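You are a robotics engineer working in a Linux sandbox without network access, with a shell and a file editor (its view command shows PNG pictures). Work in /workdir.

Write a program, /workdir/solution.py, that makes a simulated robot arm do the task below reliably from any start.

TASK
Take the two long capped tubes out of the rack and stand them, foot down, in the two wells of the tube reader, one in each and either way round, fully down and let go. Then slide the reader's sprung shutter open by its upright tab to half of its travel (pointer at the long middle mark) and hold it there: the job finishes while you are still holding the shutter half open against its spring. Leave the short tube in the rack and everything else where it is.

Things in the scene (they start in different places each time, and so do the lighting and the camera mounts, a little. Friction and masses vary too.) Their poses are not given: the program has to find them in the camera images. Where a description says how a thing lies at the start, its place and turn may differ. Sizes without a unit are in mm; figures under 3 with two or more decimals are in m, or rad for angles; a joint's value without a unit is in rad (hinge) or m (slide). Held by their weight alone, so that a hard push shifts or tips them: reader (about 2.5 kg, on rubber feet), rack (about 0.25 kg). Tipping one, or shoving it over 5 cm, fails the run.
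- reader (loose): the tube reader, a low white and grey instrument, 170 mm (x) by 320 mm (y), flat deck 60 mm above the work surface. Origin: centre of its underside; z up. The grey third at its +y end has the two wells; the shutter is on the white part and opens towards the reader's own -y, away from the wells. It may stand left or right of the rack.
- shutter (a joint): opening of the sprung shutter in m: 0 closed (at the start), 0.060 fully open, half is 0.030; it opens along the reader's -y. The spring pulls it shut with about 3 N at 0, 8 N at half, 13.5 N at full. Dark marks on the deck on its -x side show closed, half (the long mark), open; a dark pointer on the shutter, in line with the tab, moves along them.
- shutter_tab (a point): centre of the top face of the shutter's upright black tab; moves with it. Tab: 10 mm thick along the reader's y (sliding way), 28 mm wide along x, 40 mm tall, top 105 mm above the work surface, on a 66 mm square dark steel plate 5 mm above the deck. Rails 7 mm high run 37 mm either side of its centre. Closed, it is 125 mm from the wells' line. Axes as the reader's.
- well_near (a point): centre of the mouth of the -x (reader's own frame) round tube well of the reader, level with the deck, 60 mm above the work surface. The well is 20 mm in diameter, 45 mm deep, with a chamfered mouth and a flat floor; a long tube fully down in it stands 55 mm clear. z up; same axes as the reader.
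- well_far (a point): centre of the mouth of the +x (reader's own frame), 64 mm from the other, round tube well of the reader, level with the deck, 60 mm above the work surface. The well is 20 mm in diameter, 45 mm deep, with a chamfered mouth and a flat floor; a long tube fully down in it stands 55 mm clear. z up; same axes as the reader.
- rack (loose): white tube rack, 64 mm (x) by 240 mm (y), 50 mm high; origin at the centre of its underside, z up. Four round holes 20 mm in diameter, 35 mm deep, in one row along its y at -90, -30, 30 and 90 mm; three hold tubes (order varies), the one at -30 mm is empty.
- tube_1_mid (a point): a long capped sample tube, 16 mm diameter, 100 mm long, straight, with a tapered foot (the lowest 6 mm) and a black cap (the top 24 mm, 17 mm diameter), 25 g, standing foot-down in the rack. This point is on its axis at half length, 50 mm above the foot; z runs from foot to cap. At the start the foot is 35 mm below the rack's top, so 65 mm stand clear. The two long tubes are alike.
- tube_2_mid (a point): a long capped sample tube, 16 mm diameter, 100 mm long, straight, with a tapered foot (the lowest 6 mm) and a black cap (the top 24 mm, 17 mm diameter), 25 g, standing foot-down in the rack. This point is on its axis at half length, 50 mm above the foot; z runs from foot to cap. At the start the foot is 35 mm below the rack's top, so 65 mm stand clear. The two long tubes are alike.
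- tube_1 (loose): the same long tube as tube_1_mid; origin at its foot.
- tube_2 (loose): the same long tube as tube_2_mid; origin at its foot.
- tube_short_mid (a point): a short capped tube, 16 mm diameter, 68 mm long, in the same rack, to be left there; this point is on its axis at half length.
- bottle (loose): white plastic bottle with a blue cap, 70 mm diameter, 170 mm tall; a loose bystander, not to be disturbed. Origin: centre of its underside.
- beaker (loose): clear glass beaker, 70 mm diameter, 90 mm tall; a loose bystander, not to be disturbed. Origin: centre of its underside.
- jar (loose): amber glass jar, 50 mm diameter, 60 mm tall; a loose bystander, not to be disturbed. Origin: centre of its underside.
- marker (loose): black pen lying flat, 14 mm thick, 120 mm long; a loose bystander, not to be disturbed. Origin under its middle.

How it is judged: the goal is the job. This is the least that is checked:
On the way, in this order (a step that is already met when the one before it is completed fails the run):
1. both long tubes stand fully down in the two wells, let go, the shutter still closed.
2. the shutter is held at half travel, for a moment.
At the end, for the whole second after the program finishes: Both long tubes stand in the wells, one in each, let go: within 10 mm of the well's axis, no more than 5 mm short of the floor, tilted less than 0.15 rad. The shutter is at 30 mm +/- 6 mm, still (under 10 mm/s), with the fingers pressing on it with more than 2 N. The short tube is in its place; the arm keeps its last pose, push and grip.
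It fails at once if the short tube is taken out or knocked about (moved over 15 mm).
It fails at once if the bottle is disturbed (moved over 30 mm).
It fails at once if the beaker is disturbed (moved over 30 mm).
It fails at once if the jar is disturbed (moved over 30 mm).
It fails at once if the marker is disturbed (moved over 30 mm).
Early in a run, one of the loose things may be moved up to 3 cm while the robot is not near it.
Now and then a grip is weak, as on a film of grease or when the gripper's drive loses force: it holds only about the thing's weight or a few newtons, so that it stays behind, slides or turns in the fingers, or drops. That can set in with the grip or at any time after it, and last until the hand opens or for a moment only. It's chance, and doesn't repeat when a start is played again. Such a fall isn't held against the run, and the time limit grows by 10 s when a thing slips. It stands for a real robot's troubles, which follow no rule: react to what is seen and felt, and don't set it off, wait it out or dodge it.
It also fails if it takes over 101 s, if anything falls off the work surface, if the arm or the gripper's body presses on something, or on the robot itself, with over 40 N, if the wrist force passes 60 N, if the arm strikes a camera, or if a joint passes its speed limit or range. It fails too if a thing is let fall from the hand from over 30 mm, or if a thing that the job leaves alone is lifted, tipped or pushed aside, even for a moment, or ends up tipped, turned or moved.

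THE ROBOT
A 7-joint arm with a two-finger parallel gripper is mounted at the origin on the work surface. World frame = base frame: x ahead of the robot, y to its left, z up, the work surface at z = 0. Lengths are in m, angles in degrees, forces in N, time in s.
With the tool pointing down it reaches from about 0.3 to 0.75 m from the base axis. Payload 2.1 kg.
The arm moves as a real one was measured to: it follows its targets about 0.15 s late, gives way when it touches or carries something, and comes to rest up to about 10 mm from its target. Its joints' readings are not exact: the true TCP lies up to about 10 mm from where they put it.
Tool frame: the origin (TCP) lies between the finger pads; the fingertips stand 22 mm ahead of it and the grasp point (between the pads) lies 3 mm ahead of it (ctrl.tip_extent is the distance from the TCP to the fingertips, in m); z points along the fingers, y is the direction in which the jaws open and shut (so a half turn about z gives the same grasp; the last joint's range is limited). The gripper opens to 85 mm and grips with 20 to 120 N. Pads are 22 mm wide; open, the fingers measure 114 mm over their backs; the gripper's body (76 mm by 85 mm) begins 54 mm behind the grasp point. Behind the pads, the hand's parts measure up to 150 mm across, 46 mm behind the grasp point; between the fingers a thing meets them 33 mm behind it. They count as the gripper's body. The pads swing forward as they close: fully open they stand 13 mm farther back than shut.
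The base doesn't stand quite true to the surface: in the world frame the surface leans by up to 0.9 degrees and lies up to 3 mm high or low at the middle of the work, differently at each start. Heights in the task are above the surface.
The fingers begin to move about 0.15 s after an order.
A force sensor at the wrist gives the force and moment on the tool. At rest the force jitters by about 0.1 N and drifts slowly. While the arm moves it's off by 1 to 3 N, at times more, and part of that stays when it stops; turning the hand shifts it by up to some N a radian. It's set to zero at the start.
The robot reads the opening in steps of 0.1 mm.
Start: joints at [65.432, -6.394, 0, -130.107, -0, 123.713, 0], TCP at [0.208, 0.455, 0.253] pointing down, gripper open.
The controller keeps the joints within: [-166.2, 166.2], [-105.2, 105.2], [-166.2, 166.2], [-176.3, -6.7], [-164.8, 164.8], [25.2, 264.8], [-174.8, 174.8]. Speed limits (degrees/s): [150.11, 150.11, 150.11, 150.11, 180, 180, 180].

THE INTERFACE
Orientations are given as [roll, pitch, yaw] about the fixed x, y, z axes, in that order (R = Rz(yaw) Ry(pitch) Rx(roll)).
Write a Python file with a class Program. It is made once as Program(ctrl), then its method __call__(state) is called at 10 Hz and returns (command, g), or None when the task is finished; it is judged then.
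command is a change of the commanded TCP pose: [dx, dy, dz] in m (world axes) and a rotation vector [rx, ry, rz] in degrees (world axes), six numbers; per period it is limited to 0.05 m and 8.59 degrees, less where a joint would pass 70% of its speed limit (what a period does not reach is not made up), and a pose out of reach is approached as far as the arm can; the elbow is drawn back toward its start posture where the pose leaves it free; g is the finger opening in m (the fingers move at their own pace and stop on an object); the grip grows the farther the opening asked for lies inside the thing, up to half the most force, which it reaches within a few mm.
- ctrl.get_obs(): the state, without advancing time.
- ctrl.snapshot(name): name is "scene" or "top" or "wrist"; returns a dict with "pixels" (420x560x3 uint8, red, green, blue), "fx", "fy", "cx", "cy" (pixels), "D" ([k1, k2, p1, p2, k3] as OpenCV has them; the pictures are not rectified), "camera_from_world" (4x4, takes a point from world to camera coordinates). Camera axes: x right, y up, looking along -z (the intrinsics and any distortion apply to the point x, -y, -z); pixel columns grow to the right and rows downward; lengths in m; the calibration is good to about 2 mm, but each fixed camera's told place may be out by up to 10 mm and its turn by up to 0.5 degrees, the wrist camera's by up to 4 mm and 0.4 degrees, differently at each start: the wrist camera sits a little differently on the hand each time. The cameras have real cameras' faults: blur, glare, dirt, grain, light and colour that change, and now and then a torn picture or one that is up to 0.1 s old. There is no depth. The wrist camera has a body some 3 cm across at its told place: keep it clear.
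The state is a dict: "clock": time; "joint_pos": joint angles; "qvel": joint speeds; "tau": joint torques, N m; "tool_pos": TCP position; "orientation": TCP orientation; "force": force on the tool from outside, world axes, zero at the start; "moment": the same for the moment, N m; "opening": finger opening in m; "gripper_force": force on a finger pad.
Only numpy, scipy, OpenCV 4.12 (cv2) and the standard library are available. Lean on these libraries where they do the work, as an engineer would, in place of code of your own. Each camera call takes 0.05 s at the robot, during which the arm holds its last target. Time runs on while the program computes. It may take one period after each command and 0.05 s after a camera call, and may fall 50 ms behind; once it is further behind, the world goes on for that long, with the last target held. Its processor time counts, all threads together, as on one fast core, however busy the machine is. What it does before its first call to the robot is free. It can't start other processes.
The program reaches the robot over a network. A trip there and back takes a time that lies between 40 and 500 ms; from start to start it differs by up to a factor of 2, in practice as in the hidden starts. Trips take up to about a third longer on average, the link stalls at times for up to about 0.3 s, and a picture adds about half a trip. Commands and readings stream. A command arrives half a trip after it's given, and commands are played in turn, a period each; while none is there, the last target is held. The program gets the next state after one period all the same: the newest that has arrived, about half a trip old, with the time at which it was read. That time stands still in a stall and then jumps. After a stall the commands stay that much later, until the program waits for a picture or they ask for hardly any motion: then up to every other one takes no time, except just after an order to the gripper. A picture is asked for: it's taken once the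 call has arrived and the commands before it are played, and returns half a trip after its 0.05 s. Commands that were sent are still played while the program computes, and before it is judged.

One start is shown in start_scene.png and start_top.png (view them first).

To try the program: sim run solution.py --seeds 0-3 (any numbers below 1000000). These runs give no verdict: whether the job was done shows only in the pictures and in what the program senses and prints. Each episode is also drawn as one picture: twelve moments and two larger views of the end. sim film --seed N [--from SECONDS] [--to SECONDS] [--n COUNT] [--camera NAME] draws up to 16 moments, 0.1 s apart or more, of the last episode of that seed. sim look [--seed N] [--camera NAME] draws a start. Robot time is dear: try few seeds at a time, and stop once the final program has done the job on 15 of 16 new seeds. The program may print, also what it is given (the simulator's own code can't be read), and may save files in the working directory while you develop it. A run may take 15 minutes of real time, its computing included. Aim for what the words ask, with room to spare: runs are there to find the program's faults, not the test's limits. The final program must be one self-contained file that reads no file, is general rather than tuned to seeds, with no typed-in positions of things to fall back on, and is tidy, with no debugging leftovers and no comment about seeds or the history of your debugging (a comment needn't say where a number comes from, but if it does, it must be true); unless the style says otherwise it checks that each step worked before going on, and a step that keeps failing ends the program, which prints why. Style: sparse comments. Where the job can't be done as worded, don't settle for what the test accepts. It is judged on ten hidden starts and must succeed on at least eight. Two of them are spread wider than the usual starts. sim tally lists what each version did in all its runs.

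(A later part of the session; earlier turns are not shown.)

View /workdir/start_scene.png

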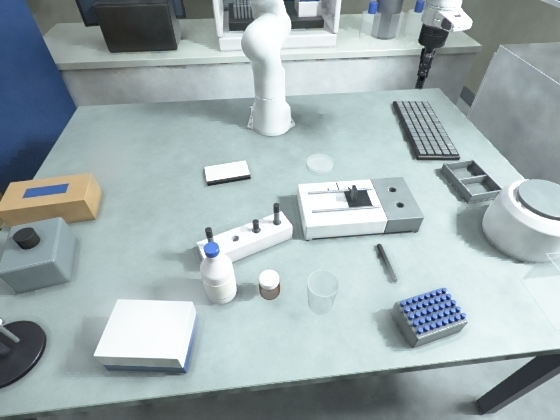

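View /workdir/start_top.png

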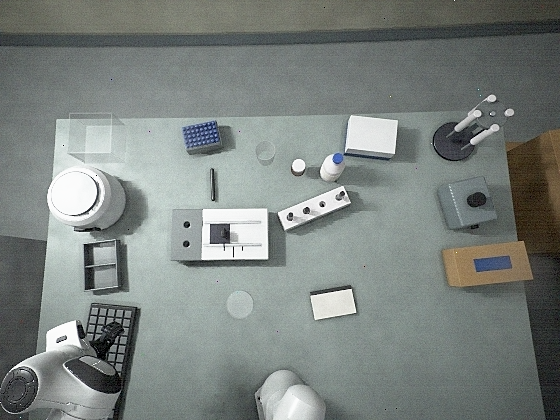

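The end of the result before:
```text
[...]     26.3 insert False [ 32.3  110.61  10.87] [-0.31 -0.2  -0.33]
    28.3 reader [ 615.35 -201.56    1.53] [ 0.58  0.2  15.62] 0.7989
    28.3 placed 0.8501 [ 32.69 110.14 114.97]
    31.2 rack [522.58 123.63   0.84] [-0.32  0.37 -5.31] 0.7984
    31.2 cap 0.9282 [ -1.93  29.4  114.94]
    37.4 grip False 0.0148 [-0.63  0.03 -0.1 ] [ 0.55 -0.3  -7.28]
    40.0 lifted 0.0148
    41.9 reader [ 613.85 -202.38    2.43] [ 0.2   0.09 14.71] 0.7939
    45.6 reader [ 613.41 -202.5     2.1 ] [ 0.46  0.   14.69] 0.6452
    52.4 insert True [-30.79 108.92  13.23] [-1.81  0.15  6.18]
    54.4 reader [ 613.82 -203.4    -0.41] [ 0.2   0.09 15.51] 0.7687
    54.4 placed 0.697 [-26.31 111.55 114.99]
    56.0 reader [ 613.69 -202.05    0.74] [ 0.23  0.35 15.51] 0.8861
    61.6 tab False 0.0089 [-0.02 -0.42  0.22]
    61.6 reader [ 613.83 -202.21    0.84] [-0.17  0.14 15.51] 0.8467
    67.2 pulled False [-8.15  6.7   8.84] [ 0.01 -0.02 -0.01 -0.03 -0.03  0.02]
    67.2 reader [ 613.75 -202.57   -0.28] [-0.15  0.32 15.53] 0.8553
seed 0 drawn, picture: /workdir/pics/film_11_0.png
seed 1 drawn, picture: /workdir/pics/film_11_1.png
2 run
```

```bash
cd /workdir; cat > show.py <<'E'
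import sys,pickle,glob
exec(open('vis.py').read()); exec(open('ctl.py').read())
np.set_printoptions(precision=2,suppress=True,linewidth=170)
def draw(view,E,img=None,s=2,c=(0,0,255)):
    if img is None: img=cv2.cvtColor(cv2.resize(np.clip(view.grey*.9,0,255).astype('u1'),None,fx=s,fy=s,interpolation=cv2.INTER_CUBIC),cv2.COLOR_GRAY2BGR)
    if E is not None:
      for u in view.project(E[:,0]):
        if np.abs(u).max()<2000: cv2.circle(img,tuple(np.round((u+.5)*s-.5).astype(int)),0 if s<2 else 1,c,-1)
    return img
U=lambda t:None if t is None else Pose(t[0],Rot.from_quat(t[1]))
def load(i):
    log,notes,shots=pickle.load(open(glob.glob(f'd/r_{i}*')[0],'rb'))
    return log,[(n,t,View(s,U(c),U(h)),E,{k:U(v) for k,v in P.items()},s) for n,t,s,c,h,E,P in notes],shots
def grid(I,n=4):
    I=list(I)
    while len(I)%n: I.append(I[0]*0)
    return np.vstack([np.hstack(I[i:i+n]) for i in range(0,len(I),n)])
if __name__=='__main__':
    log,N,_=load(sys.argv[1]); I=[]
    a,b=map(float,sys.argv[2:4]) if len(sys.argv)>2 else (0,999)
    for n,t,v,E,P,s in N:
        if a<=t<=b:
            im=draw(v,E,s=1); cv2.putText(im,f'{n} {t:.1f}',(5,20),0,.6,(0,255,255),2); I.append(im)
    cv2.imwrite('m.png',grid(I))
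E
python3 show.py 218166.01; cat > lg.py <<'E'
from show import *
log,N,_=load(sys.argv[1]);a,b=map(float,sys.argv[2:4])
for st,g,h,tr,op,e in log:
    if a<=st['clock']<=b: print(f"{st['clock']:.2f}",'goal',g*1e3,'err',e[:3]*1e3,np.degrees(e[3:]),'trim',tr[:3]*1e3,np.degrees(tr[3:]),'F',st['force'],round(st['opening']*1e3,1),round(st['gripper_force'],1))
E
python3 lg.py 218165.49 7.5 14.2;  python3 lg.py 218165.49 61.5 68
```

View /workdir/m.png

```text
7.57 goal [509.4   32.54 168.72] err [ 0.5   0.54 -3.23] [ 0.14  0.49 -0.38] trim [-1.68  1.7   4.56] [ 1.33 -1.73  0.71] F [-1.26  0.08  0.07] 40.0 0.0
7.90 goal [509.06  32.62 165.33] err [ 0.45  0.06 -6.64] [ 0.13  0.52 -0.16] trim [-1.6   1.62  4.34] [ 1.27 -1.65  0.68] F [-0.74  0.09  0.1 ] 40.0 0.0
8.01 goal [508.87  32.66 163.51] err [ 0.27  0.09 -8.46] [ 0.24  0.53 -0.11] trim [-1.56  1.58  4.23] [ 1.23 -1.6   0.66] F [-0.69  0.06  0.19] 40.0 0.0
8.11 goal [508.82  32.72 158.51] err [  0.57   0.11 -13.13] [ 0.2   0.49 -0.09] trim [-1.42  1.57  4.22] [ 1.27 -1.51  0.64] F [-0.62  0.18  0.33] 40.0 0.0
8.21 goal [508.77  32.78 153.51] err [  1.58   0.17 -16.81] [ 0.09  0.43 -0.11] trim [-1.07  1.57  4.22] [ 1.29 -1.42  0.62] F [-0.67  0.63 -0.14] 40.0 0.0
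8.31 goal [508.72  32.84 148.51] err [  2.91   0.41 -19.89] [-0.06  0.39 -0.14] trim [-0.45  1.6   4.22] [ 1.28 -1.34  0.59] F [-1.21  0.24  0.23] 40.0 0.0
8.40 goal [508.67  32.9  143.51] err [  3.92   0.62 -23.24] [-0.16  0.4  -0.15] trim [0.38 1.67 4.21] [ 1.25 -1.26  0.56] F [-0.59  0.09  0.47] 40.0 0.0
8.51 goal [508.62  32.96 138.51] err [  5.07   0.68 -25.19] [-0.25  0.41 -0.15] trim [1.45 1.75 4.2 ] [ 1.2  -1.18  0.53] F [-0.87  0.04  0.41] 40.0 0.0
8.62 goal [508.57  33.01 133.51] err [  5.44   0.63 -25.31] [-0.27  0.38 -0.13] trim [2.59 1.82 4.19] [ 1.14 -1.11  0.5 ] F [-0.94  0.64 -0.24] 40.0 0.0
8.69 goal [508.52  33.07 128.51] err [  5.11   0.61 -26.27] [-0.25  0.33 -0.12] trim [3.66 1.88 4.18] [ 1.09 -1.04  0.48] F [-1.12  0.01 -0.28] 40.0 0.0
8.82 goal [508.47  33.13 123.52] err [  4.17   0.53 -24.23] [-0.2   0.25 -0.09] trim [4.55 1.93 4.17] [ 1.05 -0.99  0.46] F [-0.78 -0.33  0.15] 40.0 0.0
8.91 goal [508.42  33.19 118.52] err [  3.52   0.49 -24.24] [-0.16  0.2  -0.09] trim [5.3  1.97 4.16] [ 1.02 -0.95  0.44] F [-1.49 -0.18 -0.44] 40.0 0.0
9.00 goal [508.37  33.25 113.52] err [  2.89   0.45 -24.57] [-0.11  0.17 -0.1 ] trim [5.93 2.   4.16] [ 1.   -0.92  0.42] F [-0.93 -0.04 -0.23] 40.0 0.0
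9.12 goal [508.32  33.31 108.52] err [  2.18   0.39 -23.89] [-0.07  0.14 -0.1 ] trim [6.41 2.02 4.15] [ 0.98 -0.89  0.4 ] F [-1.07 -0.11  0.36] 40.0 0.0
9.20 goal [508.29  33.34 105.52] err [  1.72   0.33 -22.84] [-0.04  0.12 -0.1 ] trim [6.8  2.04 4.15] [ 0.98 -0.86  0.38] F [-0.47  0.33  0.65] 40.0 0.0
9.32 goal [508.29  33.34 105.52] err [  1.2    0.24 -17.29] [-0.    0.09 -0.1 ] trim [7.07 2.04 4.15] [ 0.98 -0.84  0.36] F [-0.8   0.37  0.04] 40.0 0.0
9.42 goal [508.29  33.34 105.52] err [  0.8    0.17 -12.54] [ 0.02  0.07 -0.08] trim [7.26 2.05 4.14] [ 0.98 -0.83  0.34] F [-1.02  0.37 -0.17] 40.0 0.0
9.52 goal [508.29  33.34 105.52] err [ 0.48  0.11 -8.  ] [ 0.04  0.04 -0.06] trim [7.37 2.05 4.14] [ 0.99 -0.82  0.33] F [-1.02  0.27  0.07] 40.0 0.0
9.59 goal [508.29  33.34 105.52] err [ 0.15  0.06 -5.54] [ 0.05  0.02 -0.06] trim [7.41 2.05 4.14] [ 1.   -0.82  0.32] F [-0.94  0.48  0.03] 40.0 0.0
9.72 goal [508.29  33.34 105.52] err [-0.84 -0.09 -4.62] [ 0.04  0.04 -0.06] trim [7.25 2.02 4.14] [ 1.   -0.81  0.31] F [-0.68  0.23  0.18] 40.0 0.0
9.82 goal [508.29  33.34 105.52] err [-1.73 -0.25 -5.25] [ 0.01  0.14 -0.07] trim [6.9  1.98 2.57] [ 1.01 -0.78  0.29] F [-0.83  0.09  0.52] 40.0 0.0
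9.91 goal [508.29  33.34 105.52] err [-2.06 -0.34 -5.49] [-0.    0.17 -0.07] trim [6.48 1.92 0.92] [ 1.01 -0.75  0.28] F [-1.16  0.08  0.1 ] 40.0 0.0
10.02 goal [508.29  33.34 105.52] err [-2.06 -0.39 -5.49] [-0.02  0.17 -0.07] trim [ 6.07  1.85 -0.73] [ 1.   -0.71  0.27] F [-1.2   0.16 -0.06] 40.0 0.0
10.10 goal [508.29  33.34 105.52] err [-2.05 -0.38 -5.46] [-0.03  0.17 -0.06] trim [ 5.65  1.78 -2.37] [ 1.   -0.68  0.25] F [-1.12  0.11  0.02] 40.0 0.0
10.22 goal [508.29  33.34 105.52] err [-1.74 -0.29 -4.75] [-0.04  0.09 -0.05] trim [ 5.31  1.71 -2.37] [ 0.99 -0.66  0.24] F [-0.64 -0.23  0.34] 40.0 0.0
10.31 goal [508.29  33.34 105.52] err [-1.19 -0.18 -3.37] [-0.04 -0.06 -0.04] trim [ 5.08  1.66 -2.37] [ 0.98 -0.67  0.24] F [-0.41 -0.12  0.15] 40.0 0.0
10.40 goal [508.29  33.34 105.52] err [-0.83 -0.08 -1.65] [-0.03 -0.16 -0.03] trim [ 4.92  1.65 -2.37] [ 0.97 -0.71  0.23] F [-0.62  0.08  0.06] 40.0 0.0
10.52 goal [508.29  33.34 105.52] err [-0.62  0.    0.32] [-0.02 -0.24 -0.02] trim [ 4.92  1.65 -2.37] [ 0.97 -0.71  0.23] F [-0.49  0.01  0.02] 40.0 0.0
10.61 goal [508.29  33.34 105.52] err [-0.57  0.01  0.92] [-0.03 -0.26 -0.01] trim [ 4.92  1.65 -2.37] [ 0.97 -0.71  0.23] F [-0.55  0.34 -0.15] 40.0 0.0
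10.72 goal [508.29  33.34 105.52] err [-0.66 -0.04  0.91] [-0.04 -0.25 -0.01] trim [ 4.92  1.65 -2.37] [ 0.97 -0.71  0.23] F [-0.76  0.19  0.11] 40.0 0.0
10.82 goal [508.29  33.34 105.52] err [-0.72 -0.11  0.89] [-0.06 -0.23 -0.01] trim [ 4.74  1.62 -2.14] [ 0.96 -0.76  0.23] F [-0.64  0.29  0.03] 40.0 0.0
10.91 goal [508.29  33.34 105.52] err [-0.72 -0.18  0.89] [-0.07 -0.23 -0.02] trim [ 4.56  1.57 -1.92] [ 0.94 -0.82  0.22] F [-0.48  0.27  0.18] 40.0 0.0
11.02 goal [508.29  33.34 105.52] err [-0.72 -0.22  0.9 ] [-0.08 -0.23 -0.02] trim [ 4.38  1.52 -1.7 ] [ 0.92 -0.88  0.22] F [-0.55  0.25  0.12] 40.0 0.0
11.10 goal [508.29  33.34 105.52] err [-0.76 -0.25  0.89] [-0.09 -0.22 -0.01] trim [ 4.19  1.46 -1.47] [ 0.9  -0.94  0.22] F [-0.57  0.23  0.15] 40.0 0.0
11.20 goal [508.29  33.34 105.52] err [-0.88 -0.28  0.85] [-0.1  -0.2  -0.01] trim [ 3.97  1.39 -1.26] [ 0.87 -0.99  0.21] F [-0.53  0.18  0.15] 40.0 0.0
11.31 goal [508.29  33.34 105.52] err [-1.04 -0.32  0.8 ] [-0.11 -0.16 -0.01] trim [ 3.71  1.31 -1.06] [ 0.85 -1.03  0.21] F [-0.65  0.15  0.05] 40.0 0.0
11.42 goal [508.29  33.34 105.52] err [-1.19 -0.36  0.75] [-0.12 -0.13 -0.01] trim [ 3.41  1.22 -0.87] [ 0.81 -1.06  0.21] F [-0.55  0.11  0.  ] 40.0 0.0
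11.51 goal [508.29  33.34 105.52] err [-1.31 -0.39  0.71] [-0.13 -0.1  -0.01] trim [ 3.08  1.12 -0.7 ] [ 0.78 -1.08  0.2 ] F [-0.48 -0.09 -0.01] 40.0 0.0
11.61 goal [508.29  33.34 105.52] err [-1.42 -0.41  0.68] [-0.14 -0.08 -0.01] trim [ 2.73  1.02 -0.53] [ 0.75 -1.1   0.2 ] F [-0.7   0.05  0.07] 40.0 0.0
11.72 goal [508.29  33.34 105.52] err [-1.49 -0.43  0.66] [-0.15 -0.06 -0.01] trim [ 2.36  0.91 -0.36] [ 0.71 -1.12  0.2 ] F [-0.59 -0.13  0.05] 40.0 0.0
11.79 goal [508.29  33.34 105.52] err [-1.47 -0.44  0.71] [-0.15 -0.05 -0.01] trim [ 1.99  0.8  -0.18] [ 0.67 -1.13  0.2 ] F [-0.59 -0.   -0.05] 40.0 0.0
11.88 goal [508.29  33.34 105.52] err [-1.36 -0.43  0.85] [-0.16 -0.05 -0.01] trim [1.65 0.69 0.03] [ 0.63 -1.15  0.2 ] F [-0.72 -0.02  0.05] 40.0 0.0
12.01 goal [508.29  33.34 105.52] err [-1.16 -0.43  1.08] [-0.16 -0.04 -0.  ] trim [1.36 0.58 0.3 ] [ 0.59 -1.16  0.19] F [-0.46 -0.31  0.03] 40.0 0.0
12.11 goal [508.29  33.34 105.52] err [-1.   -0.43  1.26] [-0.16 -0.04 -0.  ] trim [1.11 0.48 0.61] [ 0.55 -1.17  0.19] F [-0.66 -0.2  -0.03] 40.0 0.0
12.21 goal [508.29  33.34 105.52] err [-0.86 -0.43  1.41] [-0.17 -0.05 -0.  ] trim [0.89 0.37 0.97] [ 0.51 -1.18  0.19] F [-0.64 -0.02  0.14] 40.0 0.0
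12.29 goal [508.29  33.34 105.52] err [-0.77 -0.44  1.51] [-0.17 -0.05 -0.  ] trim [0.7  0.26 1.34] [ 0.47 -1.19  0.19] F [-0.63 -0.06  0.23] 40.0 0.0
12.42 goal [508.29  33.34 105.52] err [-0.69 -0.46  1.58] [-0.18 -0.05 -0.  ] trim [0.53 0.14 1.74] [ 0.42 -1.2   0.19] F [-0.73 -0.23  0.27] 40.0 0.0
12.51 goal [508.29  33.34 105.52] err [-0.68 -0.48  1.59] [-0.18 -0.05 -0.  ] trim [0.36 0.02 2.14] [ 0.38 -1.22  0.19] F [-0.74 -0.08  0.31] 40.0 0.0
12.62 goal [508.29  33.34 105.52] err [-0.68 -0.51  1.59] [-0.18 -0.05 -0.  ] trim [ 0.19 -0.1   2.53] [ 0.33 -1.23  0.19] F [-0.67 -0.08  0.39] 40.0 0.0
12.72 goal [508.29  33.34 105.52] err [-0.68 -0.53  1.59] [-0.19 -0.05 -0.01] trim [ 0.02 -0.23  2.93] [ 0.29 -1.24  0.19] F [-0.82 -0.05  0.37] 40.0 0.0
12.82 goal [508.29  33.34 105.52] err [-0.68 -0.54  1.59] [-0.19 -0.05 -0.01] trim [-0.15 -0.37  3.33] [ 0.24 -1.25  0.19] F [-0.72 -0.01  0.38] 40.0 0.0
12.91 goal [508.29  33.34 105.52] err [-0.67 -0.55  1.6 ] [-0.19 -0.05 -0.01] trim [-0.32 -0.51  3.73] [ 0.19 -1.27  0.18] F [-0.76 -0.01  0.25] 40.0 0.0
13.01 goal [508.29  33.34 105.52] err [-0.68 -0.55  1.59] [-0.19 -0.05 -0.01] trim [-0.49 -0.64  4.13] [ 0.14 -1.28  0.18] F [-0.82 -0.1   0.29] 40.0 0.0
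13.11 goal [508.29  33.34 105.52] err [-0.73 -0.55  1.48] [-0.2  -0.04 -0.  ] trim [-0.67 -0.78  4.5 ] [ 0.09 -1.29  0.18] F [-0.81  0.18  0.33] 40.0 0.0
13.21 goal [508.29  33.34 105.52] err [-0.88 -0.56  1.14] [-0.2 -0.  -0. ] trim [-0.89 -0.92  4.78] [ 0.04 -1.29  0.18] F [-0.86  0.01  0.51] 40.0 0.0
13.32 goal [508.29  33.34 105.52] err [-1.07 -0.57  0.63] [-0.21  0.05 -0.  ] trim [-0.89 -0.92  4.78] [ 0.04 -1.29  0.18] F [-0.62  0.35  0.27] 40.0 0.0
13.40 goal [508.29  33.34 105.52] err [-1.08 -0.57  0.29] [-0.21  0.09 -0.  ] trim [-0.89 -0.92  4.78] [ 0.04 -1.29  0.18] F [-0.71 -0.03  0.29] 40.0 0.0
13.51 goal [508.29  33.34 105.52] err [-0.92 -0.57 -0.09] [-0.22  0.11  0.  ] trim [-0.89 -0.92  4.78] [ 0.04 -1.29  0.18] F [-0.74  0.25  0.45] 40.0 0.0
13.62 goal [508.29  33.34 105.52] err [-0.72 -0.56 -0.37] [-0.22  0.13  0.  ] trim [-0.89 -0.92  4.78] [ 0.04 -1.29  0.18] F [-0.75  0.1   0.08] 39.4 0.0
13.70 goal [508.29  33.34 105.52] err [-0.62 -0.56 -0.49] [-0.23  0.14  0.  ] trim [-0.89 -0.92  4.78] [ 0.04 -1.29  0.18] F [-0.71  0.15 -0.09] 28.0 0.0
13.81 goal [508.29  33.34 105.52] err [-0.65 -0.53 -0.71] [-0.23  0.16  0.01] trim [-0.89 -0.92  4.78] [ 0.04 -1.29  0.18] F [-0.46 -0.01 -0.08] 14.9 58.4
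13.90 goal [508.35  33.27 111.52] err [-0.42 -0.55  5.16] [-0.24  0.17  0.01] trim [-0.99 -1.02  4.78] [-0.   -1.26  0.18] F [-0.68  0.29 -0.25] 14.9 58.4
61.52 goal [ 618.41 -216.73  102.68] err [ 1.24 -0.44 -1.01] [-0.04  0.1  -0.18] trim [-2.71  0.94  4.01] [ 0.11 -0.91 -0.2 ] F [-0.13 -0.4   0.22] 8.9 60.9
61.62 goal [ 619.07 -219.14  102.67] err [ 1.91 -2.85 -1.02] [-0.05  0.1  -0.18] trim [-2.5   1.    3.81] [ 0.1  -0.89 -0.24] F [-0.02 -0.42  0.22] 8.9 60.9
61.94 goal [ 619.74 -221.55  102.66] err [ 2.58 -5.25 -1.03] [-0.06  0.1  -0.17] trim [-2.3   1.06  3.6 ] [ 0.09 -0.87 -0.27] F [-0.07 -0.4   0.37] 8.9 60.9
62.05 goal [ 620.41 -223.96  102.65] err [ 3.25 -7.66 -1.04] [-0.06  0.1  -0.17] trim [-2.09  1.12  3.4 ] [ 0.08 -0.85 -0.31] F [-0.09 -0.48  0.3 ] 8.9 60.9
62.12 goal [ 621.08 -226.37  102.64] err [ 3.95 -9.98 -1.05] [-0.06  0.1  -0.16] trim [-1.87  1.18  3.2 ] [ 0.06 -0.83 -0.34] F [0.29 0.49 0.22] 8.9 60.9
62.25 goal [ 621.75 -228.78  102.63] err [  4.66 -12.26  -1.05] [-0.1   0.12 -0.14] trim [-1.63  1.24  3.  ] [ 0.04 -0.81 -0.37] F [0.7  1.97 0.24] 8.9 60.8
62.34 goal [ 622.42 -231.18  102.62] err [  5.32 -14.56  -1.09] [-0.13  0.13 -0.12] trim [-1.4   1.31  2.79] [ 0.02 -0.78 -0.39] F [ 0.74  3.09 -0.29] 8.9 60.7
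62.42 goal [ 623.08 -233.59  102.61] err [  5.99 -16.8   -1.15] [-0.15  0.15 -0.09] trim [-1.15  1.38  2.58] [-0.01 -0.75 -0.41] F [ 1.64  3.64 -2.04] 8.9 60.5
62.55 goal [ 623.75 -236.    102.6 ] err [  6.59 -18.65  -1.23] [-0.18  0.2  -0.03] trim [-0.89  1.45  2.35] [-0.05 -0.71 -0.41] F [ 2.86  4.12 -4.04] 8.9 60.2
62.62 goal [ 624.42 -238.41  102.59] err [  7.06 -20.37  -1.25] [-0.18  0.23  0.02] trim [-0.62  1.53  2.12] [-0.08 -0.66 -0.41] F [ 2.54  4.4  -4.19] 8.9 60.2
62.74 goal [ 625.09 -240.82  102.58] err [  7.06 -20.41  -1.26] [-0.14  0.32  0.19] trim [-0.37  1.6   1.88] [-0.11 -0.6  -0.37] F [ 1.61  4.34 -3.54] 8.9 60.4
62.83 goal [ 625.76 -243.23  102.57] err [  7.22 -21.03  -1.28] [-0.12  0.39  0.32] trim [-0.11  1.67  1.64] [-0.14 -0.52 -0.31] F [ 0.85  4.62 -3.03] 8.9 60.4
62.93 goal [ 626.43 -245.64  102.56] err [  7.25 -21.2   -1.29] [-0.08  0.47  0.48] trim [0.15 1.74 1.4 ] [-0.15 -0.43 -0.21] F [-0.26  4.96 -1.78] 8.9 60.6
63.05 goal [ 626.43 -245.64  102.56] err [  6.58 -18.84  -1.29] [-0.05  0.56  0.52] trim [0.4  1.81 1.16] [-0.16 -0.32 -0.11] F [-1.08  4.97 -0.89] 8.9 60.7
63.15 goal [ 626.43 -245.64  102.56] err [  5.99 -16.72  -1.3 ] [-0.02  0.63  0.5 ] trim [0.65 1.88 0.92] [-0.17 -0.19 -0.01] F [-1.76  5.43 -0.32] 8.9 60.8
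63.25 goal [ 626.43 -245.64  102.56] err [  5.44 -14.77  -1.29] [-0.02  0.62  0.48] trim [0.9  1.96 0.67] [-0.17 -0.07  0.09] F [-1.72  5.59  0.02] 8.9 60.8
63.35 goal [ 626.43 -245.64  102.56] err [  4.98 -13.33  -1.27] [-0.06  0.52  0.44] trim [1.14 2.02 0.43] [-0.18  0.04  0.18] F [-2.69  5.25  0.46] 8.9 60.9
63.42 goal [ 626.43 -245.64  102.56] err [  4.84 -12.98  -1.26] [-0.09  0.42  0.41] trim [ 2.47 -1.91  0.17] [-0.2   0.12  0.26] F [-3.12  5.29  0.69] 8.9 60.9
63.54 goal [ 626.43 -245.64  102.56] err [  4.78 -12.98  -1.25] [-0.15  0.27  0.36] trim [ 3.8  -5.83 -0.09] [-0.23  0.18  0.33] F [-3.41  4.99  0.68] 8.9 60.9
63.63 goal [ 626.43 -245.64  102.56] err [  4.73 -12.98  -1.24] [-0.19  0.18  0.34] trim [ 5.11 -9.75 -0.34] [-0.27  0.21  0.4 ] F [-3.66  4.96  1.22] 8.9 61.0
63.75 goal [ 626.43 -245.64  102.56] err [  4.6  -12.62  -1.25] [-0.23  0.07  0.3 ] trim [ 5.32 -9.7  -0.58] [-0.31  0.23  0.46] F [-4.19  5.4   1.17] 8.9 60.9
63.83 goal [ 626.43 -245.64  102.56] err [  4.11 -10.87  -1.25] [-0.25  0.02  0.27] trim [ 5.52 -9.64 -0.82] [-0.36  0.23  0.51] F [-4.01  6.4   0.78] 8.9 60.9
63.95 goal [ 626.43 -245.64  102.56] err [ 2.94 -6.68 -1.24] [-0.26 -0.02  0.25] trim [ 5.72 -9.58 -1.06] [-0.42  0.23  0.56] F [-4.61  6.72  1.45] 8.9 61.0
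64.04 goal [ 626.43 -245.64  102.56] err [ 2.07 -3.73 -1.21] [-0.29 -0.09  0.22] trim [ 5.91 -9.53 -1.3 ] [-0.48  0.21  0.61] F [-5.14  6.32  2.32] 8.9 61.1
64.15 goal [ 626.43 -245.64  102.56] err [ 1.74 -2.81 -1.2 ] [-0.35 -0.23  0.19] trim [  6.35 -10.4   -1.54] [-0.54  0.16  0.64] F [-5.9   6.11  2.59] 8.9 61.1
64.25 goal [ 626.43 -245.64  102.56] err [ 1.73 -2.82 -1.19] [-0.36 -0.27  0.18] trim [  6.78 -11.27  -1.78] [-0.62  0.11  0.68] F [-5.78  6.09  2.8 ] 8.9 61.1
64.35 goal [ 626.43 -245.64  102.56] err [ 1.73 -2.82 -1.18] [-0.36 -0.27  0.17] trim [  7.21 -12.14  -2.02] [-0.69  0.05  0.71] F [-6.07  5.9   3.11] 8.9 61.2
64.45 goal [ 626.43 -245.64  102.56] err [ 1.72 -2.81 -1.17] [-0.36 -0.27  0.16] trim [  7.21 -12.14  -2.02] [-0.69  0.05  0.71] F [-6.18  6.    3.44] 8.9 61.2
64.54 goal [ 626.43 -245.64  102.56] err [ 1.7  -2.8  -1.17] [-0.36 -0.27  0.15] trim [  7.21 -12.14  -2.02] [-0.69  0.05  0.71] F [-6.67  6.23  3.78] 8.9 61.2
64.64 goal [ 626.43 -245.64  102.56] err [ 1.65 -2.63 -1.17] [-0.36 -0.26  0.14] trim [  7.21 -12.14  -2.02] [-0.69  0.05  0.71] F [-6.6   6.37  3.82] 8.9 61.2
64.75 goal [ 626.43 -245.64  102.56] err [ 1.51 -2.12 -1.17] [-0.35 -0.24  0.14] trim [  7.59 -12.67  -2.31] [-0.78 -0.01  0.75] F [-6.79  6.49  4.  ] 8.9 61.3
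64.84 goal [ 626.43 -245.64  102.56] err [ 1.45 -1.9  -1.17] [-0.35 -0.24  0.13] trim [  7.95 -13.14  -2.6 ] [-0.87 -0.07  0.78] F [-6.87  6.66  4.2 ] 8.9 61.3
64.95 goal [ 626.43 -245.64  102.56] err [ 1.44 -1.89 -1.17] [-0.35 -0.25  0.13] trim [  8.31 -13.61  -2.89] [-0.95 -0.13  0.82] F [-6.82  6.42  4.02] 8.9 61.4
65.05 goal [ 626.43 -245.64  102.56] err [ 1.43 -1.87 -1.17] [-0.35 -0.25  0.13] trim [  8.67 -14.08  -3.19] [-1.04 -0.19  0.85] F [-7.13  6.55  4.29] 8.9 61.3
65.14 goal [ 626.43 -245.64  102.56] err [ 1.4  -1.73 -1.16] [-0.34 -0.24  0.12] trim [  9.02 -14.51  -3.48] [-1.13 -0.25  0.88] F [-7.04  6.71  4.31] 8.9 61.4
65.25 goal [ 626.43 -245.64  102.56] err [ 1.3  -1.4  -1.15] [-0.31 -0.24  0.1 ] trim [  9.34 -14.87  -3.77] [-1.21 -0.31  0.9 ] F [-7.16  6.69  4.62] 8.9 61.5
65.33 goal [ 626.43 -245.64  102.56] err [ 1.22 -1.12 -1.15] [-0.28 -0.24  0.09] trim [  9.65 -15.15  -4.05] [-1.28 -0.37  0.93] F [-7.06  6.75  4.76] 8.9 61.5
65.44 goal [ 626.43 -245.64  102.56] err [ 1.13 -0.79 -1.14] [-0.24 -0.24  0.08] trim [  9.93 -15.34  -4.34] [-1.34 -0.43  0.94] F [-7.37  6.73  5.14] 8.9 61.5
65.52 goal [ 626.43 -245.64  102.56] err [ 1.07 -0.59 -1.14] [-0.22 -0.24  0.06] trim [ 10.2  -15.49  -4.62] [-1.39 -0.49  0.96] F [-7.57  6.92  5.24] 8.9 61.6
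65.65 goal [ 626.43 -245.64  102.56] err [ 0.98 -0.31 -1.13] [-0.18 -0.24  0.04] trim [ 10.44 -15.57  -4.91] [-1.44 -0.55  0.97] F [-7.72  6.95  5.72] 8.9 61.6
65.75 goal [ 626.43 -245.64  102.56] err [ 0.94 -0.16 -1.12] [-0.16 -0.25  0.03] trim [ 10.68 -15.61  -5.19] [-1.48 -0.62  0.98] F [-7.83  6.98  6.08] 8.9 61.7
65.85 goal [ 626.43 -245.64  102.56] err [ 0.91 -0.06 -1.12] [-0.14 -0.25  0.02] trim [ 10.9  -15.63  -5.47] [-1.52 -0.68  0.98] F [-8.04  6.84  6.24] 8.9 61.7
65.94 goal [ 626.43 -245.64  102.56] err [ 0.89 -0.01 -1.11] [-0.13 -0.25  0.01] trim [ 11.13 -15.63  -5.74] [-1.55 -0.74  0.99] F [-7.94  6.7   6.5 ] 8.9 61.7
66.05 goal [ 626.43 -245.64  102.56] err [ 0.88  0.03 -1.1 ] [-0.12 -0.25 -0.  ] trim [ 11.35 -15.62  -6.02] [-1.58 -0.8   0.99] F [-8.06  6.55  6.57] 8.9 61.7
66.13 goal [ 626.43 -245.64  102.56] err [ 0.88  0.05 -1.09] [-0.12 -0.26 -0.01] trim [ 11.56 -15.61  -6.29] [-1.61 -0.87  0.98] F [-8.06  6.63  6.7 ] 8.9 61.8
66.25 goal [ 626.43 -245.64  102.56] err [ 0.87  0.07 -1.09] [-0.11 -0.26 -0.01] trim [ 11.78 -15.59  -6.56] [-1.64 -0.93  0.98] F [-7.89  6.85  6.91] 8.9 61.8
66.34 goal [ 626.43 -245.64  102.56] err [ 0.88  0.08 -1.08] [-0.11 -0.26 -0.01] trim [ 12.   -15.57  -6.83] [-1.66 -1.    0.98] F [-8.05  6.72  7.28] 8.9 61.8
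66.44 goal [ 626.43 -245.64  102.56] err [ 0.88  0.08 -1.07] [-0.11 -0.26 -0.02] trim [ 12.22 -15.55  -7.1 ] [-1.69 -1.06  0.97] F [-8.05  6.72  7.32] 8.9 61.9
66.53 goal [ 626.43 -245.64  102.56] err [ 0.88  0.09 -1.06] [-0.11 -0.26 -0.02] trim [ 12.44 -15.53  -7.37] [-1.72 -1.13  0.97] F [-7.98  6.69  7.5 ] 8.9 61.9
66.65 goal [ 626.43 -245.64  102.56] err [ 0.89  0.09 -1.05] [-0.11 -0.26 -0.02] trim [ 12.66 -15.5   -7.63] [-1.74 -1.2   0.97] F [-8.08  6.8   7.78] 8.9 61.9
66.75 goal [ 626.43 -245.64  102.56] err [ 0.89  0.09 -1.04] [-0.11 -0.26 -0.02] trim [ 12.88 -15.48  -7.89] [-1.77 -1.26  0.96] F [-8.05  6.73  7.96] 8.9 61.9
66.85 goal [ 626.43 -245.64  102.56] err [ 0.89  0.08 -1.03] [-0.11 -0.26 -0.02] trim [ 13.11 -15.46  -8.15] [-1.8  -1.33  0.96] F [-8.02  6.69  8.1 ] 8.9 62.0
66.92 goal [ 626.43 -245.64  102.56] err [ 0.89  0.09 -1.03] [-0.11 -0.27 -0.02] trim [ 13.33 -15.44  -8.4 ] [-1.82 -1.39  0.95] F [-8.07  6.63  8.24] 8.9 62.0
67.05 goal [ 626.43 -245.64  102.56] err [ 0.9   0.09 -1.01] [-0.11 -0.27 -0.02] trim [ 13.56 -15.42  -8.66] [-1.85 -1.46  0.95] F [-8.2   6.6   8.46] 8.9 62.0
67.15 goal [ 626.43 -245.64  102.56] err [ 0.9   0.09 -1.01] [-0.11 -0.27 -0.02] trim [ 13.78 -15.4   -8.91] [-1.88 -1.53  0.94] F [-8.11  6.68  8.71] 8.9 62.1
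67.24 goal [ 626.43 -245.64  102.56] err [ 0.9   0.09 -1.  ] [-0.11 -0.27 -0.02] trim [ 13.78 -15.4   -8.91] [-1.88 -1.53  0.94] F [-8.15  6.7   8.84] 8.9 62.1
```

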